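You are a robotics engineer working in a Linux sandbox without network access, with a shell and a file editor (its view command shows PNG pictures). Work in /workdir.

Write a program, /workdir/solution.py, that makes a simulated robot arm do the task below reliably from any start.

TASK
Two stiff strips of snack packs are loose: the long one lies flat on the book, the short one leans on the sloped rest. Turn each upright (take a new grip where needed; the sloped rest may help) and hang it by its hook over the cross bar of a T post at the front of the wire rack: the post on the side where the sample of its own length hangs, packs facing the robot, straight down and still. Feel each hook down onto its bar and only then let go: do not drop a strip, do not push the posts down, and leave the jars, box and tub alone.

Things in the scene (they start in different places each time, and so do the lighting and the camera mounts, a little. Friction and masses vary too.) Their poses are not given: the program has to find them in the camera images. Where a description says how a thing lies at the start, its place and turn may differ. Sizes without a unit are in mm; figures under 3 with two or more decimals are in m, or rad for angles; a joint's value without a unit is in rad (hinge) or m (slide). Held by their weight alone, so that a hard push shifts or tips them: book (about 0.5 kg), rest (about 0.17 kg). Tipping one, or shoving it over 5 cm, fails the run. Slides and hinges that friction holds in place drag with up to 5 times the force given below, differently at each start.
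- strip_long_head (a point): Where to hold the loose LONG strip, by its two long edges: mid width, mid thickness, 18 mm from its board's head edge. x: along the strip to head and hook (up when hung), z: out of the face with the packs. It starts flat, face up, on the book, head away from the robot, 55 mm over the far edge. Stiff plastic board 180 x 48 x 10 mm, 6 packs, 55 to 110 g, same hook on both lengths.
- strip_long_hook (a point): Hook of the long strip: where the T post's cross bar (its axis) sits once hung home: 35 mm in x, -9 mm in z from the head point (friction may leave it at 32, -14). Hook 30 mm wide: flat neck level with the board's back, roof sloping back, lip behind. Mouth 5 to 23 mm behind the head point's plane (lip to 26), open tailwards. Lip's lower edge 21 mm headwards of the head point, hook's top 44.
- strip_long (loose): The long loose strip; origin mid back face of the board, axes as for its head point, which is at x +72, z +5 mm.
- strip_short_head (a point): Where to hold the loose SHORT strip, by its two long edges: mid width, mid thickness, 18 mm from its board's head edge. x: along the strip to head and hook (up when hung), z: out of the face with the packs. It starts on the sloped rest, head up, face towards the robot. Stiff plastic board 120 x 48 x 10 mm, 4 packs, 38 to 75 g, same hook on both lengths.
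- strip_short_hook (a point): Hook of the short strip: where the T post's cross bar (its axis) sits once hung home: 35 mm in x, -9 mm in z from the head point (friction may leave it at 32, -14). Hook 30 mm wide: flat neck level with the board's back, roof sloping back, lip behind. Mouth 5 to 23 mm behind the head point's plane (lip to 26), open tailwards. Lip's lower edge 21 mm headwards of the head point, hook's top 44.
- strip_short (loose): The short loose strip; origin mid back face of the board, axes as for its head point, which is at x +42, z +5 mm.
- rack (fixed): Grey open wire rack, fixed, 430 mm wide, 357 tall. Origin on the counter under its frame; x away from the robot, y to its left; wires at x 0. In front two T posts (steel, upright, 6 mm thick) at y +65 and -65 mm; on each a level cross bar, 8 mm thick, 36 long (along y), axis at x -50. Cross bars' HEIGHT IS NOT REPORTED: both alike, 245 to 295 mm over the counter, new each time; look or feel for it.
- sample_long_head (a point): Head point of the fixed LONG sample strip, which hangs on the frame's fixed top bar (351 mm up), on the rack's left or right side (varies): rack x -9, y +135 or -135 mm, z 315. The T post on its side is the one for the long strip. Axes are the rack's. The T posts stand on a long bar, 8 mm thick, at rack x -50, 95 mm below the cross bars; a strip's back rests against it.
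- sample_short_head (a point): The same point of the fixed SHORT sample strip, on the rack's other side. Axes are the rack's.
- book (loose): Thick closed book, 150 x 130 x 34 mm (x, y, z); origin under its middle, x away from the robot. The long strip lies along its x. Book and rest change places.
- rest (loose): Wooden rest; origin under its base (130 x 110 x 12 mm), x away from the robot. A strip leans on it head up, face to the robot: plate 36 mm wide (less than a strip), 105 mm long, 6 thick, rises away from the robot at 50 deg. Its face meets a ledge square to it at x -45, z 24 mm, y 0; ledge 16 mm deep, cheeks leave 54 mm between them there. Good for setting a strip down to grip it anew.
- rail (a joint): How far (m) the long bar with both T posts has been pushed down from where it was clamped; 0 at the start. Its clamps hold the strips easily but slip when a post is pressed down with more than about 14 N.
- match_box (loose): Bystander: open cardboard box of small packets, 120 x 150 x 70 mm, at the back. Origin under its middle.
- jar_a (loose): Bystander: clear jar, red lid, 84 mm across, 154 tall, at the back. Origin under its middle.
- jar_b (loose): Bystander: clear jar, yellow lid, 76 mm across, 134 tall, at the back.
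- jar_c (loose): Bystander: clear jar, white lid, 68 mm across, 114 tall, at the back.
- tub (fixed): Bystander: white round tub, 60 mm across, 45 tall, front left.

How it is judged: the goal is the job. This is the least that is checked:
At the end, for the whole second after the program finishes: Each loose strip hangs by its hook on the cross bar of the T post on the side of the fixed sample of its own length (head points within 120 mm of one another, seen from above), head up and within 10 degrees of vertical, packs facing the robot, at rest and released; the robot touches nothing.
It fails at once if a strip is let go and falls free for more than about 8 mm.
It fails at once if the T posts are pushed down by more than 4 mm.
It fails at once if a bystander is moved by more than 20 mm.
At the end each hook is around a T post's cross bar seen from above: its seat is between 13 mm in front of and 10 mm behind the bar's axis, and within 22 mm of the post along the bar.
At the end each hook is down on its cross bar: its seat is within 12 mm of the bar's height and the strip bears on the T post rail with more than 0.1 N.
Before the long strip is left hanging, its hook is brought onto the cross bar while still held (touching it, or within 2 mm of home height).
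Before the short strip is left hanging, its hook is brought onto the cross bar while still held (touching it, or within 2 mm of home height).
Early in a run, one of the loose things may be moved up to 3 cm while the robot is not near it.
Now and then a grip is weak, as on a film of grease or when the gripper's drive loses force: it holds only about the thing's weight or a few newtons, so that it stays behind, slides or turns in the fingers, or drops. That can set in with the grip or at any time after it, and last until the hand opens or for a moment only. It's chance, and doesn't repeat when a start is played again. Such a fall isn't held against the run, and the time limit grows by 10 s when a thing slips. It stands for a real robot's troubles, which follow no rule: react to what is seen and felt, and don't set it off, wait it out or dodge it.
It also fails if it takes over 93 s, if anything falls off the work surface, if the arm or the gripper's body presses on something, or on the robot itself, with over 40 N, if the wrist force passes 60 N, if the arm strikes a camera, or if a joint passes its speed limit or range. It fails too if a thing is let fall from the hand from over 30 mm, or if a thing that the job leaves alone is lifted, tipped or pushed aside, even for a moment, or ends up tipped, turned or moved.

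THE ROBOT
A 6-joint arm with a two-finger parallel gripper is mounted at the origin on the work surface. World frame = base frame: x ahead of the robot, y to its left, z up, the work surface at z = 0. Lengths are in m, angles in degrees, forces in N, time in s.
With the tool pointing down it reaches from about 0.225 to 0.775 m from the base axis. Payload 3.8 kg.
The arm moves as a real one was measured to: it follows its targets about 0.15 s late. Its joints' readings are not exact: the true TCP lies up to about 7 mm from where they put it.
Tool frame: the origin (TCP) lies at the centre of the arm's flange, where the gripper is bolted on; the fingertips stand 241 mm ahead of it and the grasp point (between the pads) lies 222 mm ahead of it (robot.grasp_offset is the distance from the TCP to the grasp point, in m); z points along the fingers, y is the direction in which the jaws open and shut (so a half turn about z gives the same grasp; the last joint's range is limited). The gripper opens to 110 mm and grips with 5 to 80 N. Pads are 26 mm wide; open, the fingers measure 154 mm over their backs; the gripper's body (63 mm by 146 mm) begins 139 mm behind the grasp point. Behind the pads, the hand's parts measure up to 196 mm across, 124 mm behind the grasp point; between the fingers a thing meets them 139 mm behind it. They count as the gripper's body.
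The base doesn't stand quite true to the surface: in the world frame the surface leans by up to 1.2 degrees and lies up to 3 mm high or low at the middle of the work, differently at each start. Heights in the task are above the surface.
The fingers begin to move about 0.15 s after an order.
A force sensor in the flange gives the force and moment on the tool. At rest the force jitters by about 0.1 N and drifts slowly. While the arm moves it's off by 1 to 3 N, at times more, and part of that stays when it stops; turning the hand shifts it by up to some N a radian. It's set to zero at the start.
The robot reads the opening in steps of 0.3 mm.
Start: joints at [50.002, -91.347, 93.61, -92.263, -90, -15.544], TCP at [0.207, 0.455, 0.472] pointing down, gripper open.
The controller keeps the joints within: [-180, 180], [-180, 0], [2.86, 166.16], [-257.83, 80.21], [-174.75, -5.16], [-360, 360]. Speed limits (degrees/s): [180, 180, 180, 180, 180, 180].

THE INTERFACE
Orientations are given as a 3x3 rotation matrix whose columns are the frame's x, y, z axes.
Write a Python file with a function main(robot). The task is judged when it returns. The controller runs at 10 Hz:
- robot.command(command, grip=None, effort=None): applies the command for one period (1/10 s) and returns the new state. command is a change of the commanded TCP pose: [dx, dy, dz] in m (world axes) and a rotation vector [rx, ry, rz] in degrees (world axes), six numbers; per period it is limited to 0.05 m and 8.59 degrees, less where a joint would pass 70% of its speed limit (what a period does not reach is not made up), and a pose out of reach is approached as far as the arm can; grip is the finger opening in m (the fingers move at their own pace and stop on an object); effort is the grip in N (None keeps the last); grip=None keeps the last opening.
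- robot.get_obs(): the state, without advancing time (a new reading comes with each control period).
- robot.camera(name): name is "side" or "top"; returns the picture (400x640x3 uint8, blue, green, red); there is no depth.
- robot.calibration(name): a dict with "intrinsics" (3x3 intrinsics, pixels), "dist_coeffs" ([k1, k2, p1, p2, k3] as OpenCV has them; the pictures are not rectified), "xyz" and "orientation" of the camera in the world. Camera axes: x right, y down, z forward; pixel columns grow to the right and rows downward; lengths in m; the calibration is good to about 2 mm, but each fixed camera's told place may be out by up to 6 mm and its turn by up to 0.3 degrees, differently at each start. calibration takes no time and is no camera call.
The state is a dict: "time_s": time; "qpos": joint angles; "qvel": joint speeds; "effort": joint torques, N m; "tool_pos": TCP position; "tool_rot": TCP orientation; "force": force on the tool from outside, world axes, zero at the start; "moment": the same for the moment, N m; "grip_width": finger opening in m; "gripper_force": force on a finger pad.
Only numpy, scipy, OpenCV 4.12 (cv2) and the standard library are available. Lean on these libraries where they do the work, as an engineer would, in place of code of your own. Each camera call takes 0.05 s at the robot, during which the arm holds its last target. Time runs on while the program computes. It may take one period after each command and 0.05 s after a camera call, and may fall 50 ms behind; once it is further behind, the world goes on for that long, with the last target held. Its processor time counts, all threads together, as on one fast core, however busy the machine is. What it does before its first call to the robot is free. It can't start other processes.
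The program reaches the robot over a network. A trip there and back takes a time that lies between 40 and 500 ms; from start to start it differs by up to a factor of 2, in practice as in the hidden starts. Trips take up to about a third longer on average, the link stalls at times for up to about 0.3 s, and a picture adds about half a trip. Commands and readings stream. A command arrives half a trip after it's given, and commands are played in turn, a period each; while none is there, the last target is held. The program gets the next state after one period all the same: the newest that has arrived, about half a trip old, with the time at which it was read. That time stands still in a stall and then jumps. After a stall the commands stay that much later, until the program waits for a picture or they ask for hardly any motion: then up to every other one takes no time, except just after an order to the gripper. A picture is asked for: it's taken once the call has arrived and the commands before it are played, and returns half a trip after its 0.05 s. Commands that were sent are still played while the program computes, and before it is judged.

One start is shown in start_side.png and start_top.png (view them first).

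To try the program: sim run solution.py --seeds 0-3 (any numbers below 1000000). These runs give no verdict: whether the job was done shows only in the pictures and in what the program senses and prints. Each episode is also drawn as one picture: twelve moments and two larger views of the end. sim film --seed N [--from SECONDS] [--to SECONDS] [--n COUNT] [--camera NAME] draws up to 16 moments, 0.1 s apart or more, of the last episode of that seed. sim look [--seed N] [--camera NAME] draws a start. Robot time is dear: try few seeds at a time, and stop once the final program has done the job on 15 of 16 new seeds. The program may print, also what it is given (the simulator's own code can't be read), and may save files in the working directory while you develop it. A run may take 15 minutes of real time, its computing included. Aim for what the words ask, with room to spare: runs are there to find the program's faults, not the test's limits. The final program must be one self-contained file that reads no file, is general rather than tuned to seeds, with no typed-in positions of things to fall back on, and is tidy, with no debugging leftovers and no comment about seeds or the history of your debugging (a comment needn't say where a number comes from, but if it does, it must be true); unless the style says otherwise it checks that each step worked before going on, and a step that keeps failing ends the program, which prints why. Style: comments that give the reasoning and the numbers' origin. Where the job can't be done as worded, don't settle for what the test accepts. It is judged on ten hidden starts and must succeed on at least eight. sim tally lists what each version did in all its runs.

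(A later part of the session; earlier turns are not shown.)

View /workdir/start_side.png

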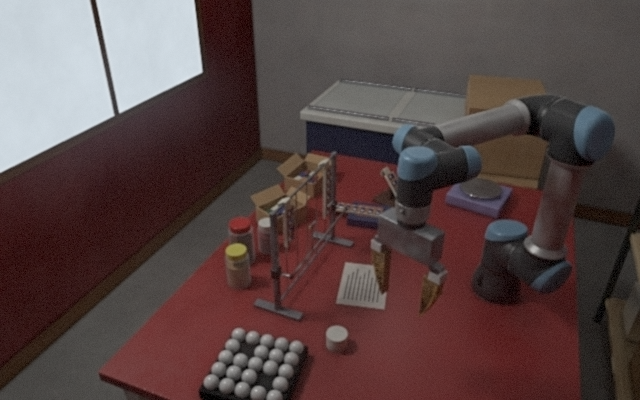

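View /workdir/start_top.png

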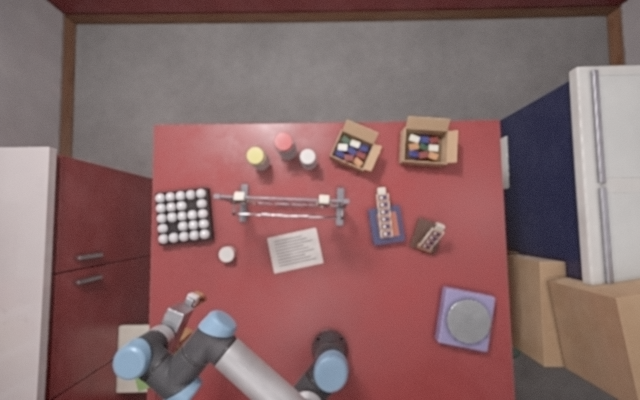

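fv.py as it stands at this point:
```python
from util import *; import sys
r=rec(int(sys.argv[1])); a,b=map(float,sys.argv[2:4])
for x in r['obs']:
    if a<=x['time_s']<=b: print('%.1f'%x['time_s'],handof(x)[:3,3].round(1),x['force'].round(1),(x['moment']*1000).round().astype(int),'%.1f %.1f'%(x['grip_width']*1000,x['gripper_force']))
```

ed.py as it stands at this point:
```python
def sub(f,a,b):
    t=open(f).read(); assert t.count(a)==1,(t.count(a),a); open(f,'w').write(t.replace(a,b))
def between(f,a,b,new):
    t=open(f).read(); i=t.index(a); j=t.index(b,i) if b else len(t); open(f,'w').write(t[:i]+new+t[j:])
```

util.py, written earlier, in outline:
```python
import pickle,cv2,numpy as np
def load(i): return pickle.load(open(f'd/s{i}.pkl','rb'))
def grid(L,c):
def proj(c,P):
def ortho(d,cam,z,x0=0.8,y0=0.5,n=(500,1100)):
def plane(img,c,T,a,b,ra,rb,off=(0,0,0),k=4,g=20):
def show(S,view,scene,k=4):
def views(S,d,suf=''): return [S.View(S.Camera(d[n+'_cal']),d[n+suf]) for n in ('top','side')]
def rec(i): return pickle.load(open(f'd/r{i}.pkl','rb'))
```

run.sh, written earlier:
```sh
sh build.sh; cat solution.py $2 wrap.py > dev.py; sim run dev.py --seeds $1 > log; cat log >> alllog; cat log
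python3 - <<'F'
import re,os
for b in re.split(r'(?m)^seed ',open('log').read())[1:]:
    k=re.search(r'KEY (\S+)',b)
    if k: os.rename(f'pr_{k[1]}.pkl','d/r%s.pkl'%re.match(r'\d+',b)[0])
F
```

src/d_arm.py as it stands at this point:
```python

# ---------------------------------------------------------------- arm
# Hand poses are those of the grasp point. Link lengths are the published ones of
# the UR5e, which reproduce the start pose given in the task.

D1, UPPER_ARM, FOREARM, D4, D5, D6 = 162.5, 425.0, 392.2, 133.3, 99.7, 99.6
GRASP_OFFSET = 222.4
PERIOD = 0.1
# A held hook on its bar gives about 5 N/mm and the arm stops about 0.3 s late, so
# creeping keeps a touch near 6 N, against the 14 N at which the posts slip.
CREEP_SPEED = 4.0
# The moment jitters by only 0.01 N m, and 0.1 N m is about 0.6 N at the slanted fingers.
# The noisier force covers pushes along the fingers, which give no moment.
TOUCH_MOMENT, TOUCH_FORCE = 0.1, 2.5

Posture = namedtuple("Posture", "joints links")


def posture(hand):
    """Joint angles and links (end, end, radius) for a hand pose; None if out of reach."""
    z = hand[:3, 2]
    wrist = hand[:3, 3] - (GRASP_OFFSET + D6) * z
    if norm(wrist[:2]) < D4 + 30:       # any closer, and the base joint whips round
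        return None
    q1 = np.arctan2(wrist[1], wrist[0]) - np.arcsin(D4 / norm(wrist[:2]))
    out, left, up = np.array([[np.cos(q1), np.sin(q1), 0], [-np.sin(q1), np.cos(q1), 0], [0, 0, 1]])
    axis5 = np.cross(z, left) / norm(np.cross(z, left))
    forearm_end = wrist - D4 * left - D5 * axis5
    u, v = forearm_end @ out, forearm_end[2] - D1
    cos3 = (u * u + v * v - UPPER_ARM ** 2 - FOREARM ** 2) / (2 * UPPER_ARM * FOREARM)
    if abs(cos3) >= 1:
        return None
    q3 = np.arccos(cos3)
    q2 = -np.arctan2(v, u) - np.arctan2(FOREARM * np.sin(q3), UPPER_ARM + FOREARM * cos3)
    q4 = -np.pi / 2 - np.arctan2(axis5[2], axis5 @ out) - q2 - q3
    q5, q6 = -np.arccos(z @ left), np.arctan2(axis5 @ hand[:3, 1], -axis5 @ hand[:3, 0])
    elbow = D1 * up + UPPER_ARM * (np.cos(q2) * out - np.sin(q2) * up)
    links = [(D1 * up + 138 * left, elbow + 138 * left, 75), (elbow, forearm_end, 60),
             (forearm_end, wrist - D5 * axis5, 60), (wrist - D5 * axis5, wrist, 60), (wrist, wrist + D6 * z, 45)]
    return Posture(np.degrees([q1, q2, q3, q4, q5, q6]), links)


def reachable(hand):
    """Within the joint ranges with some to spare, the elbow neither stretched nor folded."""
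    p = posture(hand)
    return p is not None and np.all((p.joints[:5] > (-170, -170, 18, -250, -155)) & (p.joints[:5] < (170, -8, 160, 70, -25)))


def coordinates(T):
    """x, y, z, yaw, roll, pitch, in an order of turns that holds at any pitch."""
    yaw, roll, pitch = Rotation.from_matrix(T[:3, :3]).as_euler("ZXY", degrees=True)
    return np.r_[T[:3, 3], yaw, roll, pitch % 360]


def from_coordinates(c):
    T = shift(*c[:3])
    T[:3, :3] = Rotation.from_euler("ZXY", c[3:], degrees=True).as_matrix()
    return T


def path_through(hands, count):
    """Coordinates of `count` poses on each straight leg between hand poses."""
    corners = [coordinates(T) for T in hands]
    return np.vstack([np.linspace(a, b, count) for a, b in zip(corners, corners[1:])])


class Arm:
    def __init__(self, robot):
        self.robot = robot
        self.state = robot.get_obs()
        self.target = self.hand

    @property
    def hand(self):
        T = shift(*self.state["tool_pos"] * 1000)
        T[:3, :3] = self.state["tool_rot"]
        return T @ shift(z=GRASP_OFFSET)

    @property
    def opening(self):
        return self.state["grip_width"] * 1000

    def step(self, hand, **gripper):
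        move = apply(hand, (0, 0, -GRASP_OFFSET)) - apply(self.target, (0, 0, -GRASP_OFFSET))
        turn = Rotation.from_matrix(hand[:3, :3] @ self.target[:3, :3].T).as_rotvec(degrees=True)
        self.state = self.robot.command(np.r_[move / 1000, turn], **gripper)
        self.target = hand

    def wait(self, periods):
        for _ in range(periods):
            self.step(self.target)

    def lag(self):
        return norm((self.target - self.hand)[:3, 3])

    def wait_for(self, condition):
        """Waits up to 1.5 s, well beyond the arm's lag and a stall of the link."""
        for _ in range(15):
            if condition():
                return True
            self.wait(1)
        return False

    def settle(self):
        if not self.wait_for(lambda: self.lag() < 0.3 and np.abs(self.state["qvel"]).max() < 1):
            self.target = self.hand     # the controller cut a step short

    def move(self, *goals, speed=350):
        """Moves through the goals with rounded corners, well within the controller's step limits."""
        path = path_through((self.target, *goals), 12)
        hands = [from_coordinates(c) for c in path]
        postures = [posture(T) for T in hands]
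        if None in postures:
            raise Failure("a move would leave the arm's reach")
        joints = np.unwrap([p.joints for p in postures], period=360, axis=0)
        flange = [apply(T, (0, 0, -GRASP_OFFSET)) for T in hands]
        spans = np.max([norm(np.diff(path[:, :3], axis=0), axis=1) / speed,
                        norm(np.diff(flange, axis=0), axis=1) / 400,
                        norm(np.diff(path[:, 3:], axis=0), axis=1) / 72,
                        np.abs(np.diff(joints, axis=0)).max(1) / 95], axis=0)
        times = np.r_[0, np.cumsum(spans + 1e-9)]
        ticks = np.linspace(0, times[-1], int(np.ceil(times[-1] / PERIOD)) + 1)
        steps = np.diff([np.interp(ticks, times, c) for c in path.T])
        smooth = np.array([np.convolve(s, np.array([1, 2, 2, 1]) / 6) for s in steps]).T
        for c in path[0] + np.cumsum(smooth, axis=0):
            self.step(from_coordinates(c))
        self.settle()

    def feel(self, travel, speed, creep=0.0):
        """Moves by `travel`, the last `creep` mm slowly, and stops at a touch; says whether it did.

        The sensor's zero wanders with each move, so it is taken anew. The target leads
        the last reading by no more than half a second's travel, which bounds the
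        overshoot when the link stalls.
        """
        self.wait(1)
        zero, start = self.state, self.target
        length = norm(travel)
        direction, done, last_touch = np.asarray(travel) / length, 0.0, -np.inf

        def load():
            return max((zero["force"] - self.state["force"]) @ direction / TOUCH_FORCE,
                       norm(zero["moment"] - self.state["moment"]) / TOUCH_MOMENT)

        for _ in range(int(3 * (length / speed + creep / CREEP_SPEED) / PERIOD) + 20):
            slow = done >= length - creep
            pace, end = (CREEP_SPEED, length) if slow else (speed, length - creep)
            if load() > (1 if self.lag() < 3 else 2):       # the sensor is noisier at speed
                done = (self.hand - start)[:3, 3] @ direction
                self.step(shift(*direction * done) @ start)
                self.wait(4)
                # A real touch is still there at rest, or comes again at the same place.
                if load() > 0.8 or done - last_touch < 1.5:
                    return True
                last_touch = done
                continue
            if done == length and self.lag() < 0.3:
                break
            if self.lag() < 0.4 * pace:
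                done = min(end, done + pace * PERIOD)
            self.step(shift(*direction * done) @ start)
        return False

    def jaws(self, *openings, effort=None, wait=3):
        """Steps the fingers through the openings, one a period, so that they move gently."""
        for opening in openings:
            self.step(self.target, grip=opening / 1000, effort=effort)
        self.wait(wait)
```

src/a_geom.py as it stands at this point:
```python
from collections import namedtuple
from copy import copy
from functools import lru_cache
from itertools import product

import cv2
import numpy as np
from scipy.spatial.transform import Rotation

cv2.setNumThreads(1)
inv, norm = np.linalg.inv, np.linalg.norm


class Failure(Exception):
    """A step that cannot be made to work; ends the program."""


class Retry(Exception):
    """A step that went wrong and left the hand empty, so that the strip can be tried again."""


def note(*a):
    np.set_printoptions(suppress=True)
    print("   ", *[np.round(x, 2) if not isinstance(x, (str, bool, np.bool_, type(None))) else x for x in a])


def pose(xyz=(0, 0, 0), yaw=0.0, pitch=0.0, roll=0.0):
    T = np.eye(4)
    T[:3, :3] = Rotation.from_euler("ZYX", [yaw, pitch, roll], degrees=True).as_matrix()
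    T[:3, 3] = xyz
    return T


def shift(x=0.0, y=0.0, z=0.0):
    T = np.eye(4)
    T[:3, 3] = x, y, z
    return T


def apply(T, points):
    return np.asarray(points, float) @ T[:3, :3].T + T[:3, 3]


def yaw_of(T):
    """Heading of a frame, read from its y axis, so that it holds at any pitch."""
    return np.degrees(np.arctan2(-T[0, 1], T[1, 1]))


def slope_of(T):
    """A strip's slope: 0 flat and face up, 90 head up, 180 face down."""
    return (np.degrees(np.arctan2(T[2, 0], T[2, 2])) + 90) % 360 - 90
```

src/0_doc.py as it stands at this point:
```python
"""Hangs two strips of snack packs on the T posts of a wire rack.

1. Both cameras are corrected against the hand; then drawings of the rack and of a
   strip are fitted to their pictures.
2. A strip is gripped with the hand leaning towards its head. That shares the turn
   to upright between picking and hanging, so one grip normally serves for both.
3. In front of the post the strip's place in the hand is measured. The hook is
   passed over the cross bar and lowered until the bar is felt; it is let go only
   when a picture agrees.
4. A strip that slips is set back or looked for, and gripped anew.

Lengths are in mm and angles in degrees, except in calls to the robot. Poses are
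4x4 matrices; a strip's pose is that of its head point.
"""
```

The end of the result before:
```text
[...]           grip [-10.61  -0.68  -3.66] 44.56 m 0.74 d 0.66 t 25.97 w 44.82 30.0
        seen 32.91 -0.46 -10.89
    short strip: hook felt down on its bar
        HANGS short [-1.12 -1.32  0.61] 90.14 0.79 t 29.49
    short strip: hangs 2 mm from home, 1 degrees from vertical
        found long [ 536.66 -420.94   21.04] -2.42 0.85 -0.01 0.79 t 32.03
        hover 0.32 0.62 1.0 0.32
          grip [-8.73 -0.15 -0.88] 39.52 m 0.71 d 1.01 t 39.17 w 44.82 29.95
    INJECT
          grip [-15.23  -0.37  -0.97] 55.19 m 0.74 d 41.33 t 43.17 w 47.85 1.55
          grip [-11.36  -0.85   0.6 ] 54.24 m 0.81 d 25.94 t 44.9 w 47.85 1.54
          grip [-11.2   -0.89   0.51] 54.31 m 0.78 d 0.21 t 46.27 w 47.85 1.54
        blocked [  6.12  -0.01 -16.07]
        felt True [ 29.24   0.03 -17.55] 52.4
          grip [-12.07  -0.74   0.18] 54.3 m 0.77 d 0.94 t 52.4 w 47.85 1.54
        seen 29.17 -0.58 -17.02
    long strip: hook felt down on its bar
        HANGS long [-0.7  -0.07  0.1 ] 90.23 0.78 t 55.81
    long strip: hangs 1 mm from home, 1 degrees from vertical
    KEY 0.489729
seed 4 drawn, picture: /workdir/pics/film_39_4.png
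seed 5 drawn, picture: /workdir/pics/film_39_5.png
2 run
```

```bash
cd /workdir; python3 fv.py 5 48.2 50; wc -l src/*; cat src/e_plan.py src/f_task.py
```

```text
48.3 [529.1 154.6 244.9] [-1.1 -1.2 -0. ] [   6 1607  -76] 47.9 1.5
48.4 [531.7 154.5 244.8] [-1.  -1.8 -0.4] [ -24 1582 -106] 47.9 1.5
48.5 [534.3 154.3 244.7] [-1.6 -1.9 -0.3] [ -21 1591 -106] 47.9 1.5
48.6 [536.7 154.2 244.7] [-1.4 -1.1  0.1] [  -1 1632  -93] 47.9 1.5
48.7 [539.2 154.1 244.6] [-0.5 -1.6  0.2] [ -12 1573  -81] 47.9 1.5
48.8 [541.1 153.9 244.6] [-0.7 -1.7 -0.3] [  -3 1583  -88] 47.9 1.5
48.9 [542.3 153.9 244.5] [-1.  -1.7 -0.3] [  -1 1603 -103] 47.9 1.5
49.0 [542.7 153.9 244.5] [-1.3 -1.8 -0.4] [ -17 1626 -102] 47.9 1.5
49.1 [543.1 153.9 244.5] [-1.4 -1.4 -0.5] [  -2 1642 -124] 47.9 1.5
49.2 [543.5 153.8 244.5] [-0.9 -1.8 -0.4] [  19 1611 -113] 47.9 1.5
49.3 [543.5 153.8 244.5] [-1.  -1.7 -0.7] [   0 1623 -112] 47.9 1.5
49.4 [543.2 153.8 244.5] [-1.  -1.7 -0.4] [  -9 1626 -109] 47.9 1.5
49.5 [543.1 153.9 244.5] [-1.  -2.2 -0.3] [   3 1630 -117] 47.9 1.5
49.6 [543.1 153.9 244.5] [-1.2 -2.2 -0.7] [   0 1634 -118] 47.9 1.5
49.7 [543.1 153.8 244.5] [-1.2 -1.9 -0.4] [  -4 1628 -127] 47.9 1.5
49.8 [543.  153.9 244.5] [-1.2 -2.  -0. ] [  -8 1615 -123] 47.9 1.5
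49.9 [542.7 153.9 244.5] [-1.3 -1.8 -0.4] [ -15 1600 -115] 47.9 1.5
50.0 [542.2 153.9 244.5] [-0.9 -1.9  0.1] [ -31 1585 -112] 47.9 1.5
   14 src/0_doc.py
   52 src/a_geom.py
  130 src/b_models.py
  386 src/c_vision.py
  169 src/d_arm.py
  156 src/e_plan.py
  360 src/f_task.py
 1267 total

# ---------------------------------------------------------------- planning
# A grip is the hand's pose in the strip's frame. Its slant is how far the hand leans
# from the face's normal towards the head: the hand's dip once the strip is upright.

PICK_OPENING = 76       # 14 mm free on each side of the board
GRIP_X = -9             # tailwards of the head point, so the bar passes above the fingers
BEST_SLANT = 45
STEEPEST_SLANT = 75     # beyond this the bar's push gives too little moment to be felt early
HOVER = 60
ENTRY_X = 6             # the bar passes 11 mm under the lip
ENTRY_Z = -11.5         # and stops 2.5 mm short of the neck
STANDOFF_Z = -60        # where the strip is measured before it goes in
LEAN = 1.5              # keeps the tail off the long bar while the hook is felt down
LANE_X = -240           # strips are carried this far from the rack, beyond a strip's length from the posts

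# Poses of the arm itself: out of both cameras' way, and in plain view of both.
PARK = pose((260, -260, 280), pitch=180)
SHOW = pose((380, 170, 230), pitch=150)

Obstacle = namedtuple("Obstacle", "frame low high margin")


def grip_frame(slant, x=GRIP_X):
    return pose((x, 0, 0), pitch=180 + slant)


def slant_of(grip):
    return (np.degrees(np.arctan2(-grip[0, 2], -grip[2, 2])) + 90) % 360 - 90


def turned(grip, slant):
    """The grip once the strip has turned to a slant, about the part of the pads on its edges."""
    pad = apply(grip, list(product(range(-13, 14, 2), [0], range(-18, 19, 2))))
    pivot = shift(*np.average(pad, axis=0, weights=np.exp(-(pad[:, 2] / 5) ** 2)))
    return pivot @ pose(pitch=slant - slant_of(grip)) @ inv(pivot) @ grip


@lru_cache
def hand_points():
    """Points along the edges of the open hand."""
    corners = hand_mesh(PICK_OPENING).corners
    return np.unique(np.linspace(corners, np.roll(corners, 1, axis=1), 5).reshape(-1, 3).round(), axis=0)


class Layout:
    """Where things stand, and the poses and routes that follow from it."""

    def __init__(self, rack, height, long_side):
        self.rack, self.height, self.long_side = rack, height, long_side
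        rail = height - RAIL_DROP
        self.obstacles = {
            "frame": Obstacle(rack, (-12, -218, 0), (12, 218, 360), 8),
            "rail": Obstacle(rack, (-54, -212, rail - 5), (0, 212, rail + 5), 8),
            "posts": Obstacle(rack, (-67, -90, rail - 45), (-35, 90, height + 10), 8),
            "left foot": Obstacle(rack, (-80, 192, 0), (80, 222, 8), 3),
            "right foot": Obstacle(rack, (-80, -222, 0), (80, -192, 8), 3)}

    def scene(self):
        return rack_scene(self.rack, self.height, self.long_side)

    def add_support(self, name, strip):
        """The book or the rest, placed by the strip that starts on it, which may lie a little askew."""
        frame = pose(strip[:3, 3], yaw_of(strip))
        if name == "long":
            self.obstacles["book"] = Obstacle(frame, (-202, -80, -39), (-37, 80, -5), 2)
        else:
            self.obstacles["rest"] = Obstacle(frame, (-90, -65, -105), (60, 65, -93), 2)
            self.obstacles["plate"] = Obstacle(frame, (-75, -27, -93), (10, 27, 0), 2)

    def counter(self, point):
        """The height of the counter, on which the rack stands, under a point."""
        return point[2] - apply(inv(self.rack), point)[2]

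    def post(self, name):
        side = self.long_side if name == "long" else -self.long_side
        return self.rack @ shift(POST_X, side * POST_Y, self.height)

    def at_post(self, name, x, z):
        """The upright strip's pose that has the cross bar at (x, z) of its own frame."""
        return self.post(name) @ pose(pitch=LEAN - 90) @ shift(-x, 0, -z)

    def bar_in(self, name, strip):
        """The middle of the cross bar in the strip's frame."""
        return apply(inv(strip), self.post(name)[:3, 3])

    def station(self, slant=0):
        """A place before the rack to look at a held strip; a dangling one clears the rest."""
        return self.rack @ pose((LANE_X, 0, 285), pitch=max(158, slant + 10))

    def gate(self, hand):
        """Where the hand leaves the lane on its way to a pose."""
        x = apply(self.rack, (LANE_X, 0, 0))[0]
        return pose((x, hand[1, 3], 270), yaw_of(hand), 180)

    def pull_out(self, name, strip):
        """The level shift that draws a strip out from under the rack."""
        points = corners_of(name, inv(self.rack) @ strip)
        depth = points[np.abs(points[:, 1]) < UPRIGHT_Y + 20, 0].max(initial=-85) + 85
        return shift(*-depth * self.rack[:3, 0])

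    def clear(self, *hands):
        """Whether the arm can go through these poses without meeting anything known."""
        for hand in map(from_coordinates, path_through(hands, 6)):
            if not reachable(hand):
                return False
            balls = [np.c_[apply(hand, hand_points()), np.zeros(len(hand_points()))]]
            balls += [np.linspace(np.r_[a, r], np.r_[b, r], 10) for a, b, r in posture(hand).links]
            balls = np.vstack(balls)
            for frame, low, high, margin in self.obstacles.values():
                local = apply(inv(frame), balls[:, :3])
                if (norm(local - np.clip(local, low, high), axis=1) - balls[:, 3]).min() < margin:
                    return False
        return True

    def tip_height(self, hand):
        return min(p[2] - self.counter(p) for p in apply(hand, [(13, 0, 18.6), (-13, 0, 18.6)]))

    def first_grip(self, strip, grips):
        """The first grip that the hand can get to, made shallower where the counter is in the way."""
        for grip in grips:
            down = -(strip @ grip)[2, 2]
            if down < 0.76:         # past 40 degrees the hand gets low enough to meet the box
                continue
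            grip = grip @ shift(z=min(0, self.tip_height(strip @ grip) - 1) / down)
            hand = strip @ grip
            if self.clear(hand, shift(z=HOVER) @ hand, self.gate(hand)):
                return grip
        return None

    def head_grip(self, name, strip):
        """A grip to hang the strip by: the best slant that works for both picking and hanging."""
        slants = [s for s in sorted(range(21, STEEPEST_SLANT, 3), key=lambda s: abs(s - BEST_SLANT))
                  if reachable(self.at_post(name, ENTRY_X, STANDOFF_Z - 10) @ grip_frame(s - 2))]
        # Lower than 30 mm from the head point, the fingers would come down on the long bar.
        grips = [grip_frame(s, x) for x in (GRIP_X, -30) for s in slants]
        # Failing that, a steep grip from straight above, to be turned in the fingers later.
        # The strip creeps out as it turns, so it is gripped lower.
        steep = sorted(range(STEEPEST_SLANT, 200, 7), key=lambda s: abs(s - slope_of(strip)))
        return self.first_grip(strip, grips + [grip_frame(s, x) for s in steep for x in (-22, -34)])

    def relocation(self, name, strip):
        """Any grip, and a pose on the free counter before the rack that allows a head grip."""
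        slope = slope_of(strip)
        middle = HEAD_EDGE - LENGTH[name] / 2
        spots = sorted(range(HEAD_EDGE - LENGTH[name] + 12, 0, 12), key=lambda x: abs(x - middle))
        flat = propped_slope(name) if slope < 90 else 180
        slants = sorted(flat + np.arange(-36, 37, 12), key=lambda s: abs(s - slope))
        grip = self.first_grip(strip, (grip_frame(s, x) for s in slants for x in spots))
        for turn, x in product((0, 30, -30, 60, -60, 90, -90), (LANE_X, LANE_X - 60)):
            place = lying(name, apply(self.rack, (x, -70, 0)), yaw_of(strip) + turn, flat)
            if (grip is not None and self.clear(place @ grip, shift(z=130) @ place @ grip)
                    and self.head_grip(name, shift(10) @ place) is not None):
                return grip, place
        raise Failure(f"the hand cannot get at the {name} strip")


# ---------------------------------------------------------------- the job

GRIP_FORCE = 30
LIGHT_FORCE = 7         # carries a strip, yet lets it turn or slide when it is pushed
SHUT = 34               # narrower than the board, wider than the hook
TEST_LIFT = 25
GOOD_MATCH = 0.35       # a strip that is there scores 0.5 to 0.8, one that is not about 0
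# Slope and head height at the start, from the sizes of the book and the rest.
START = {"long": (0, 39), "short": (50, 105)}


def hide(views, scene, grow=1):
    for view in views:
        view.hidden = view.hidden | view.camera.mask(scene, grow)


class Job:
    def __init__(self, robot):
        self.robot, self.arm = robot, Arm(robot)
        self.cameras = {n: Camera(robot.calibration(n)) for n in ("top", "side")}
        self.backgrounds = []
        self.layout = None
        self.offset = np.eye(4)     # from the hand as the joints give it to the hand as last seen
        self.grip = None
        self.touched = {}           # where each strip lay when last seen, once the hand has touched it

    # Looking

    def look(self, background=True):
        views = [View(camera, self.robot.camera(name)) for name, camera in self.cameras.items()]
        for view, (a, b, radius) in product(views, posture(self.arm.hand).links):
            camera = view.camera
            depth = min((end - camera.xyz) @ camera.R[:, 2] for end in (a, b))
            ends = np.rint(camera.project(np.array([a, b]))).astype(int)
            cv2.line(view.hidden, *ends, 1, int(2 * radius * camera.K[0, 0] / depth))
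        if background:
            for view, behind in zip(views, self.backgrounds):
                view.behind = behind
        return views

    def hand_scene(self):
        return [(hand_mesh(round(self.arm.opening)), self.offset @ self.arm.hand)]

    def hide_rack(self, views, T):
        """Beyond its right end the rack stands between a thing and the side camera."""
        if apply(inv(self.layout.rack), T[:3, 3])[1] < -UPRIGHT_Y:
            hide(views[1:], self.layout.scene())

    def look_from_park(self, *via):
        if norm(self.arm.target - PARK) > 1:
            self.arm.move(*via, PARK)
        views = self.look(background=False)
        hide(views, self.hand_scene(), 6)
        return views

    def remember(self, views, without=()):
        """Keeps what is in view, less a scene that is about to move, as the background."""
        for view, background in zip(views, self.backgrounds):
            np.copyto(background, view.image, where=view.hidden[..., None] == 0)
            if without:
                window = view.camera.window(without, 12)
                background[window] = fill_in(background[window], view.camera.mask(without, 2)[window])

    def survey(self):
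        arm = self.arm
        self.backgrounds = [view.image for view in self.look()]
        arm.move(SHOW)
        shown, hand = self.look(), arm.hand
        views = self.look_from_park(pose((350, -80, 280), pitch=170))
        self.remember(views)
        aim_cameras(shown, hand, arm.opening)
        self.layout = Layout(*find_rack(views))
        print(f"cross bars {self.layout.height:.0f} mm up, long sample on the",
              "left" if self.layout.long_side > 0 else "right")
        strip, match = search_strip(views, "long", *START["long"])
        if match > GOOD_MATCH:
            self.layout.add_support("long", strip)

    def find(self, name):
        """Looks for a loose strip with the arm out of the way."""
        views, shape = self.look_from_park(self.layout.gate(self.arm.target)), strip_mesh(name)
        hide(views[1:], self.layout.scene())
        if name in self.touched:
            for view, behind in zip(views, self.backgrounds):
                view.behind = behind
            strip, match = fit_pose(views, shape, self.touched[name], (8, 8, 5, 8, 3, 1))
            note("still", match)
            if match < 0.65:
                strip, match = max((strip, match), search_fallen(views, name), key=lambda f: f[1])
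        else:
            strip, match = search_strip(views, name, *START[name])
        note("found", name, strip[:3, 3], yaw_of(strip), slope_of(strip), strip[2, 1], match, "t", self.arm.state["time_s"])
        # A strip that may lie anyhow has more look-alikes, so it has to match better.
        if match < (0.52 if name in self.touched else GOOD_MATCH):
            raise Retry("it is nowhere to be seen")
        if name in self.touched:
            self.touched[name] = strip
        else:
            self.layout.add_support(name, strip)
        self.remember(views, [(shape, strip)])
        return strip

    def see_hand(self, name, strip):
        """Takes pictures and measures the hand in them; returns them with the hand masked."""
        views = self.look()
        self.hide_rack(views, strip)
        others = [copy(view) for view in views]
        hide(others, [(strip_mesh(name), strip)])
        hand, match = fit_pose(others, *self.hand_scene()[0], (3, 3, 3), rounds=4)
        if match > GOOD_MATCH:
            self.offset = hand @ inv(self.arm.hand)
        note("  hand", self.offset[:3, 3], match)
        hide(views, self.hand_scene())
        return views

    def held(self):
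        return self.offset @ self.arm.hand @ inv(self.grip)

    def hand_for(self, strip):
        return inv(self.offset) @ strip @ self.grip

    def holding(self):
        """The 48 mm board reads 45 to 48, by how hard the pads are squeezed."""
        return 41 < self.arm.opening < 52

    def firm(self):
        return self.arm.state["gripper_force"] > GRIP_FORCE / 2

    def see_grip(self, name):
        """Measures the strip's place in the hand; returns how far it has moved (inf if unseen)."""
        expected, shape = self.held(), strip_mesh(name)
        if self.holding():
            views = self.see_hand(name, expected)
        if not self.holding():
            raise Retry("it slipped out of the fingers")
        expected, hand = self.held(), self.offset @ self.arm.hand

        def likeliest(grips):
            """The first grip, unless another is clearly better."""
            scores = np.array([evidence(views[1:], [(shape, hand @ inv(g))]) for g in grips])
            return grips[scores.argmax() if scores.max() > 1.15 * scores[0] else 0]

        # In a weak grip a strip swings about the pads and slides along its length.
        guess = likeliest([self.grip] + [turned(self.grip, s) for s in range(10, 200, 6)])
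        guess = likeliest([turned(shift(slid) @ guess, slant_of(guess) + turn)
                           for slid, turn in product((0, -12, 12, 24), (0, -4, 4))])

        def placed(p):
            return hand @ inv(guess) @ pose(p[:3], *p[3:])

        p, match = fit(views, lambda p: [(shape, placed(p))], (5, 0.5, 5, 1, 5, 0.5))
        if match > GOOD_MATCH:
            self.grip = inv(placed(p)) @ hand
        note("  grip", self.grip[:3, 3], slant_of(self.grip), "m", match, "d", distance(name, self.held(), expected), "t", self.arm.state["time_s"], "w", self.arm.opening, self.arm.state["gripper_force"])
        return distance(name, self.held(), expected) if match > GOOD_MATCH else np.inf

    def confirm_grip(self, name):
        """As see_grip, but insists: a strip that is not seen must not go near the posts."""
        moved = self.see_grip(name)
        if moved == np.inf:
            self.arm.move(shift(-10, 25, 15) @ self.arm.target)     # another background
            moved = self.see_grip(name)
        if moved == np.inf:
            raise Failure(f"the {name} strip cannot be made out in the hand")
        return moved

    def hangs(self, name):
        """Whether the released strip is seen upright, with its hook around the cross bar."""
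        views = self.look()
        hide(views, self.hand_scene(), 3)
        home = self.layout.at_post(name, SEAT[0], SEAT[2])
        strip, match = fit_pose(views, strip_mesh(name), home, (4, 4, 4, 2, 3, 2))
        error = self.layout.bar_in(name, strip) - SEAT
        note("HANGS", name, error, slope_of(strip), match, "t", self.arm.state["time_s"])
        tilt = np.degrees(np.arccos(strip[2, 0]))
        if match < GOOD_MATCH or np.any(np.abs(error) > (9, 15, 9)) or tilt > 8:
            print(f"{name} strip: not seen hanging")
            return False
        print(f"{name} strip: hangs {norm(error):.0f} mm from home, {tilt:.0f} degrees from vertical")
        return True

    # Handling

    def pick(self, name, strip):
        """Takes the planned grip and lifts the strip a little, to see that it comes along."""
        arm, layout = self.arm, self.layout
        arm.jaws(PICK_OPENING, effort=GRIP_FORCE, wait=0)
        arm.move(layout.gate(strip @ self.grip), shift(z=HOVER) @ self.hand_for(strip))
        if has_moved(self.see_hand(name, strip), name, strip):
            raise Retry("it has moved since it was seen")

        # Where the fingertips have to go right down, they find the counter by touch.
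        low = layout.tip_height(strip @ self.grip) < 6
        goal = self.hand_for(strip)[:3, 3]
        speed = 30 if name in self.touched else 50
        if arm.feel(goal - (0, 0, 5 * low) - arm.target[:3, 3], speed, creep=9 * low):
            note("touch", arm.target[2, 3] - goal[2])
            if arm.target[2, 3] > goal[2] + 5:
                raise Retry("the fingers met something on the way down")
            arm.step(shift(z=1.2) @ arm.target)
        self.touched[name] = strip
        self.close()
        self.grip = inv(strip) @ self.offset @ arm.hand
        arm.move(shift(z=TEST_LIFT) @ arm.target, speed=80)
        if self.see_grip(name) > 0.6 * TEST_LIFT or not self.firm():
            self.set_down(TEST_LIFT)
            raise Retry("it slipped when lifted")

    def close(self):
        """Closes on the board; a grip that is felt to be weak is taken anew."""
        for _ in range(3):
            self.arm.jaws(60, 53, 49, 45, SHUT, wait=0)
            self.arm.wait_for(lambda: self.arm.opening < 48.5)
            self.arm.wait(4)
            if not self.holding():
                break
            if self.firm():
                return
            print("the grip is weak: gripping again")
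            self.open()
        raise Retry("the fingers got no firm hold")

    def set_down(self, depth):
        """Lowers the strip in a light grip, which gives way if it lands early."""
        self.arm.jaws(SHUT, effort=LIGHT_FORCE, wait=2)
        self.arm.move(shift(z=-depth) @ self.arm.target, speed=30)

    def open(self):
        arm = self.arm
        arm.jaws(*(w for w in (47, 49, 53, 62) if w > arm.opening), PICK_OPENING, wait=0)
        if not arm.wait_for(lambda: arm.opening > PICK_OPENING - 5):
            raise Failure("the fingers do not open")

    def let_go(self):
        """Opens and draws the fingers back and up."""
        self.open()
        back = shift(z=20) @ self.arm.target @ shift(z=-35)
        self.arm.move(back if reachable(back) else shift(-15, 0, 45) @ self.arm.target, speed=150)

    def relocate(self, name, strip):
        """Moves a strip whose head cannot be gripped to the free counter."""
        arm = self.arm
        self.grip, place = self.layout.relocation(name, strip)
        self.pick(name, strip)
        out, end = self.layout.pull_out(name, self.held()) @ arm.target, self.hand_for(place)
        over = [shift(z=150 - T[2, 3]) @ T for T in (out, end)]
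        arm.move(out, *over, shift(z=15) @ end, speed=250)
        if arm.feel((0, 0, -25), 10):
            self.set_down(np.clip(self.layout.tip_height(self.offset @ arm.hand) - 4, 0, 10))
        self.touched[name] = place
        self.let_go()

    def carry(self, name):
        arm, layout = self.arm, self.layout
        out = layout.pull_out(name, self.held()) @ arm.target
        arm.move(out, shift(z=HOVER - TEST_LIFT) @ out, layout.gate(out), layout.station(slant_of(self.grip)))
        self.confirm_grip(name)

    def straighten(self, name):
        """Turns a strip that is held too steeply by rolling its back around the rack's long bar.

        The bar is pushed up and away, never down, and a light grip turns at a few newtons.
        """
        arm = self.arm
        bar = self.layout.post(name) @ shift(z=-RAIL_DROP)
        contact = shift(LENGTH[name] * 0.87 - HEAD_EDGE, 0, 9)
        slant = slant_of(self.grip)
        hands = []
        for slope, new_slant in np.linspace((max(slant, 110), slant), (96, BEST_SLANT), 7):
            grip = turned(self.grip, new_slant)
            hands.append(inv(self.offset) @ bar @ pose(pitch=-slope) @ contact @ grip)
        below = hands[0] @ inv(self.grip) @ shift(z=15) @ self.grip
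        arm.move(shift(*-60 * self.layout.rack[:3, 0]) @ below, below, speed=200)
        arm.jaws(SHUT, effort=LIGHT_FORCE, wait=2)
        arm.move(*hands, speed=70)
        arm.jaws(SHUT, effort=GRIP_FORCE, wait=2)
        self.grip = grip
        arm.move(shift(*-50 * self.layout.rack[:3, 0]) @ arm.target, speed=150)
        self.confirm_grip(name)

    def line_up(self, name):
        """Brings the strip upright in front of its post, until it is seen to stay put in the hand."""
        if not self.firm() and BEST_SLANT < slant_of(self.grip) < 85:
            self.grip = turned(self.grip, BEST_SLANT)       # it dangles, and stays upright as the hand turns
        for _ in range(4):
            if slant_of(self.grip) > STEEPEST_SLANT:
                self.straighten(name)
                continue
            self.arm.move(self.hand_for(self.layout.at_post(name, ENTRY_X, STANDOFF_Z)), speed=250)
            if self.confirm_grip(name) < 15:
                return
        raise Failure(f"the {name} strip cannot be lined up with its post")

    def hook_on(self, name):
        """Passes the hook over the cross bar and feels it down; says whether it is seated."""
        arm, layout = self.arm, self.layout
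        up, _, out = layout.at_post(name, 0, 0)[:3, :3].T
        near = -38                  # the lip's back is still 8 mm from the bar
        start = self.hand_for(layout.at_post(name, ENTRY_X, near))
        arm.move(start)
        if arm.feel((near - ENTRY_Z) * out, 25, creep=5):
            note("blocked", layout.bar_in(name, self.held()))
            arm.move(shift(*1.5 * out) @ arm.target)
        above = arm.target
        if layout.bar_in(name, self.held())[2] > -18:       # the bar is within the hook's mouth
            felt = arm.feel((ENTRY_X - SEAT[0] - 8) * up, 25, creep=16)
            note("felt", felt, layout.bar_in(name, self.held()), arm.state["time_s"])
            slid = self.see_grip(name)
            x, y, z = layout.bar_in(name, self.held())
            note("seen", x, y, z)
            # A weak grip may give way before anything is felt: then the bar has held the strip back.
            if (felt or 5 < slid < np.inf) and x > 25 and abs(y) < 10 and z > -19:
                print(f"{name} strip: hook {'felt' if felt else 'seen'} down on its bar")
                return True
            arm.move(shift(*max(0, x - ENTRY_X) * up) @ arm.target, speed=50)
        arm.move(shift(*(start - above)[:3, 3]) @ arm.target, speed=50)
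        return False

    def attempt(self, name):
        strip = self.find(name)
        if abs(strip[2, 1]) > 0.6:
            raise Failure(f"the {name} strip lies on its edge, where its two edges cannot be gripped")
        self.grip = self.layout.head_grip(name, strip)
        if self.grip is None:
            self.relocate(name, strip)
            raise Retry("it had to be moved to where its head can be gripped")
        self.pick(name, strip)
        self.carry(name)
        for _ in range(3):
            self.line_up(name)
            if self.hook_on(name):
                return
        raise Failure(f"the {name} strip's hook does not find the cross bar")

    def hang(self, name):
        for _ in range(5):
            try:
                self.attempt(name)
            except Retry as reason:
                print(f"{name} strip: {reason}")
            at_post = norm((self.arm.target - self.layout.post(name))[:3, 3]) < 100
            self.let_go()
            # The second look is for when the arm's shadow spoils the first.
            for lookout in (self.layout.gate(self.arm.target), PARK) if at_post else ():
                self.arm.move(lookout)
                if self.hangs(name):
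                    return
        raise Failure(f"the {name} strip is not hanging after five tries")


def main(robot):
    job = Job(robot)
    try:
        job.survey()
        # The short strip goes first, so that the long one is carried over an empty rest.
        for name in ("short", "long"):
            job.hang(name)
    except Failure as reason:
        print(f"Stopped: {reason}")
```

```bash
cd /workdir; python3 - <<'E'
from ed import *
f='src/d_arm.py'
between(f,"        The sensor's zero wanders","        for _ in range(int(3",'''        The sensor's zero wanders, whereas a touch is a step, so readings are compared with
        the median of the last second. The target leads the last reading by no more than
        half a second's travel, which bounds the overshoot when the link stalls.
        """
        start, length = self.target, norm(travel)
        direction, done, last_touch = np.asarray(travel) / length, 0.0, -np.inf
        free = deque([self.wrench], maxlen=10)
        self.wait(1)

        def load():
            change = self.wrench - np.median(free, axis=0)
            return max(-change[:3] @ direction / TOUCH_FORCE, norm(change[3:]) / TOUCH_MOMENT)

''')
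sub(f,"                continue\n","                continue\n            free.append(self.wrench)\n")
sub(f,"    def step(",'''    @property
    def wrench(self):
        return np.r_[self.state["force"], self.state["moment"]]

    def step(''')
sub(f,"        free = deque([self.wrench], maxlen=10)\n        self.wait(1)\n","        free = deque([self.wrench], maxlen=10)\n        self.wait(1)\n        free.append(self.wrench)\n")
sub(f,"(1 if self.lag() < 3 else 2):       #","(1 if slow and self.lag() < 3 else 2):      #")
sub('src/a_geom.py',"import namedtuple","import deque, namedtuple")
f='src/e_plan.py'
between(f,"    def counter(","    def post(",'''    def counter(self, name, strip):
        """The counter's height by a strip: from its tail if that lies on it, else from the rack's feet."""
        tail = apply(strip, (HEAD_EDGE - LENGTH[name], 0, 0))
        above = apply(inv(self.rack), tail)[2]
        return tail[2] - (6 if above < 18 else above)

''')
between(f,"    def tip_height","    def first_grip","")
sub(f,"@lru_cache\ndef hand_points",'''def tip_height(hand):
    return apply(hand, [(13, 0, 18.6), (-13, 0, 18.6)])[:, 2].min()


@lru_cache
def hand_points''')
sub(f,"def first_grip(self, strip","def first_grip(self, name, strip")
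sub(f,"self.tip_height(strip @ grip) - 1","tip_height(strip @ grip) - self.counter(name, strip) - 1")
sub(f,"first_grip(strip, grips +","first_grip(name, strip, grips +"); sub(f,"first_grip(strip, (","first_grip(name, strip, (")
sub(f,"def station(self, slant=0)","def station(self, slant)")
sub(f,"# past 40 degrees the hand gets low enough to meet the box","# leaning over 40 degrees, the hand would get near the box")
sub(f,"# strips are carried this far from the rack, beyond a strip's length from the posts","# carried this far before the rack, no strip reaches the posts")
f='src/f_task.py'
sub(f,"layout.tip_height(strip @ self.grip) < 6","tip_height(strip @ self.grip) < layout.counter(name, strip) + 6")
sub(f,"creep=9 * low","creep=12 * low"); sub(f,"goal[2] + 5","goal[2] + 6"); sub(f,"speed = 30 if","speed = 25 if")
sub(f,"            self.set_down(np.clip(self.layout.tip_height(self.offset @ arm.hand) - 4, 0, 10))","            room = tip_height(self.offset @ arm.hand) - self.layout.counter(name, place)\n            self.set_down(np.clip(room - 7, 0, 10))")
sub(f,"arm.feel((0, 0, -25), 10)","arm.feel((0, 0, -25), 20, creep=18)")
sub(f,'''        """The 48 mm board reads 45 to 48, by how hard the pads are squeezed."""
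        return 41 < self.arm.opening < 52''','''        return self.arm.opening > SHUT + 3''')
sub(f,"            if not self.holding():\n                break","            if not 42 < self.arm.opening < 49:      # the 48 mm board, less the pads' give\n                break")
sub('src/0_doc.py',"until the bar is felt; it is let go only\n   when a picture agrees.","until the bar is felt. One more picture\n   checks for a slip, and then the strip is let go.")
E
python3 - <<'E'
from util import *
M=[];F=[]
for i in (6,7,8,9,902,904,905,900,0,3):
    o=rec(i)['obs']; P=np.array([handof(x)[:3,3] for x in o]); W=np.array([np.r_[x['force'],x['moment']] for x in o]); v=np.linalg.norm(np.diff(P,axis=0),axis=1)
    for k in range(12,len(o)-6):
        if .25<v[k]<.6 and v[k-10:k].max()<3.2 and v[k:k+4].min()>.3 and v[k:k+4].max()<.6:
            c=W[k]-np.median(W[k-10:k],0); M.append(np.linalg.norm(c[3:])); F.append(abs(c[:3]).max())
print(len(M),np.percentile(M,[50,99,100]),np.percentile(F,[50,99,100]))
E
sh run.sh 4 inj.py | grep -v -E " hand \[|cands|aim"; sh run.sh 10-13 | grep -E "^seed.*(ran|stop)|peaks|strip|weak|Stop|Trace|Error|felt T|felt F|HANGS|blocked|rack|hover"
```

```text
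435 [0.014 0.036 0.04 ] [0.383 0.914 1.153]
seed 4: ran (79.43 s, 5.78 s of it while the program computed)
  peaks (forces smoothed over 0.04 s; joint_speed as a share of its limit): {'wrist_N': 3.84, 'joint_speed': 0.48}
  printed:
        rack [591.79 214.36  -3.89] -5.87 [282.11   1.  ] [-2.47 -0.39 -3.72  0.28  0.66 -0.28 -2.89] [-0.41 -1.4  -4.46] 0.67 0.18 0.94
    cross bars 282 mm up, long sample on the left
        found short [ 462.88 -314.23  102.42] -5.18 49.48 -0.05 0.69 t 4.33
        hover 1.19 0.72 1.0 1.19
          grip [-12.39   0.1   -5.15] 48.56 m 0.65 d 6.64 t 12.48 w 45.83 29.99
    INJECT
    short strip: it slipped out of the fingers
        still 0.3
        found short [382.32 -87.67  39.67] -166.95 163.21 -0.01 0.88 t 19.91
        hover 1.32 0.79 1.0 1.32
          grip [-34.06  -0.11   1.92] 166.3 m 0.59 d 2.31 t 30.28 w 45.5 29.98
          grip [-34.86  -1.02   1.38] 165.25 m 0.73 d 2.66 t 34.26 w 45.5 29.98
          grip [-30.91  -1.21  -5.19] 53.35 m 0.8 d 10.32 t 42.26 w 45.83 30.0
          grip [-31.08  -0.87  -4.79] 52.81 m 0.68 d 0.96 t 43.84 w 45.83 30.0
        felt True [ 29.01  -0.01 -11.49] 49.76
          grip [-29.64  -0.71  -4.13] 52.53 m 0.57 d 1.65 t 49.76 w 45.83 30.0
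        seen 30.56 0.39 -9.64
    short strip: hook felt down on its bar
        HANGS short [-1.44  1.65  0.84] 89.3 0.52 t 53.13
    short strip: hangs 2 mm from home, 2 degrees from vertical
        found long [ 579.04 -135.38   33.82] 1.28 -0.91 -0.02 0.74 t 55.37
        hover 0.44 0.77 1.0 0.44
          grip [-7.88 -0.11 -0.9 ] 38.11 m 0.81 d 4.27 t 62.28 w 45.83 30.0
          grip [-9.86 -0.46  0.64] 46.59 m 0.65 d 24.32 t 65.78 w 45.16 30.0
          grip [-8.08 -0.11  0.39] 46.4 m 0.71 d 1.94 t 67.53 w 45.16 30.0
        felt True [ 29.78   0.02 -11.46] 73.97
          grip [-7.7  0.1  0.8] 46.75 m 0.6 d 1.9 t 73.97 w 45.16 30.0
        seen 30.07 -0.73 -10.5
    long strip: hook felt down on its bar
        HANGS long [-3.14  0.01  0.13] 89.53 0.59 t 77.78
    long strip: hangs 3 mm from home, 1 degrees from vertical
    KEY 0.496513
seed 4 drawn, picture: /workdir/pics/film_40_4.png
1 run
seed 10: ran (56.75 s, 4.2 s of it while the program computed)
  peaks (forces smoothed over 0.04 s; joint_speed as a share of its limit): {'wrist_N': 2.57, 'joint_speed': 0.51}
        rack [602.84 165.05  -1.92] -5.02 [277.67   1.  ] [-2.47 -0.47 -1.76  0.19  0.77  0.4   2.67] [-3.1  -0.43 -2.46] 0.67 0.12 0.76
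        hover 2.48 0.76 1.0 2.48
        felt True [ 32.02   0.05 -11.48] 24.82
    short strip: hook felt down on its bar
        HANGS short [-1.52 -0.33  0.09] 89.18 0.78 t 28.51
    short strip: hangs 2 mm from home, 1 degrees from vertical
        hover 1.14 0.58 1.0 1.14
        felt True [ 32.36   0.06 -11.48] 51.27
    long strip: hook felt down on its bar
        HANGS long [-1.45  0.21  0.35] 88.9 0.76 t 55.15
    long strip: hangs 2 mm from home, 1 degrees from vertical
seed 11: ran (56.73 s, 4.22 s of it while the program computed)
  peaks (forces smoothed over 0.04 s; joint_speed as a share of its limit): {'wrist_N': 4.77, 'joint_speed': 0.53}
        rack [569.36 163.02  -9.93] -6.31 [245.27   1.  ] [ 2.58 -0.12 -9.99  0.21 -0.33 -0.15  0.27] [ 0.72 -0.17 -8.92] 0.65 0.07 0.45
        hover 0.86 0.73 1.0 0.86
    the grip is weak: gripping again
        blocked [  6.23   0.04 -12.26]
        felt True [ 28.66   0.   -13.65] 26.32
    short strip: hook felt down on its bar
        HANGS short [-3.1  0.1 -0. ] 90.53 0.57 t 29.98
    short strip: hangs 3 mm from home, 1 degrees from vertical
        hover 1.1 0.72 1.0 1.1
        felt True [ 29.96   0.04 -11.45] 51.09
    long strip: hook felt down on its bar
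        HANGS long [-4.03 -0.87 -0.07] 90.51 0.66 t 55.05
    long strip: hangs 4 mm from home, 1 degrees from vertical
seed 12: stopped at 90.11 s: the arm or the gripper's body pressed on something with over 40 N (gripper body/arm wrist3 on rack_c1) (90.11 s, 8.02 s of it while the program computed)
  peaks (forces smoothed over 0.04 s; joint_speed as a share of its limit): {'wrist_N': 52.79, 'joint_speed': 0.48}
        rack [585.35 194.54  -7.64] -4.18 [277.51   1.  ] [ 3.94  0.27 -7.25  0.68 -0.77 -0.39  2.51] [ 1.95  0.29 -7.43] 0.62 0.17 0.78
        hover 0.89 0.6 1.0 0.89
    short strip: it slipped when lifted
        hover 0.55 0.6 1.0 0.55
        felt True [ 31.48   0.03 -11.46] 38.95
    short strip: hook felt down on its bar
        HANGS short [-1.85 -0.22  0.22] 90.37 0.66 t 42.66
    short strip: hangs 2 mm from home, 0 degrees from vertical
        hover 1.18 0.5 1.0 1.18
    long strip: it slipped when lifted
        hover 1.95 0.51 1.0 1.95
    long strip: it slipped when lifted
        hover 1.41 0.53 1.0 1.41
seed 13: ran (58.08 s, 3.81 s of it while the program computed)
  peaks (forces smoothed over 0.04 s; joint_speed as a share of its limit): {'wrist_N': 3.22, 'joint_speed': 0.52}
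        rack [640.19 206.39  -3.76] -3.38 [276.05   1.  ] [-1.92  0.87 -3.38 -0.03  0.55  0.22  1.05] [-5.23 -0.48 -3.56] 0.61 0.17 0.8
        hover 0.66 0.75 1.0 0.66
        felt True [ 34.16  -0.01 -11.48] 26.59
    short strip: hook felt down on its bar
        HANGS short [-0.46 -0.46  0.5 ] 89.5 0.74 t 30.22
    short strip: hangs 1 mm from home, 1 degrees from vertical
        hover 0.71 0.72 1.0 0.71
        felt True [ 32.67   0.01 -11.48] 52.67
    long strip: hook felt down on its bar
        HANGS long [-0.31 -0.33 -0.13] 89.55 0.69 t 56.42
    long strip: hangs 0 mm from home, 1 degrees from vertical
```

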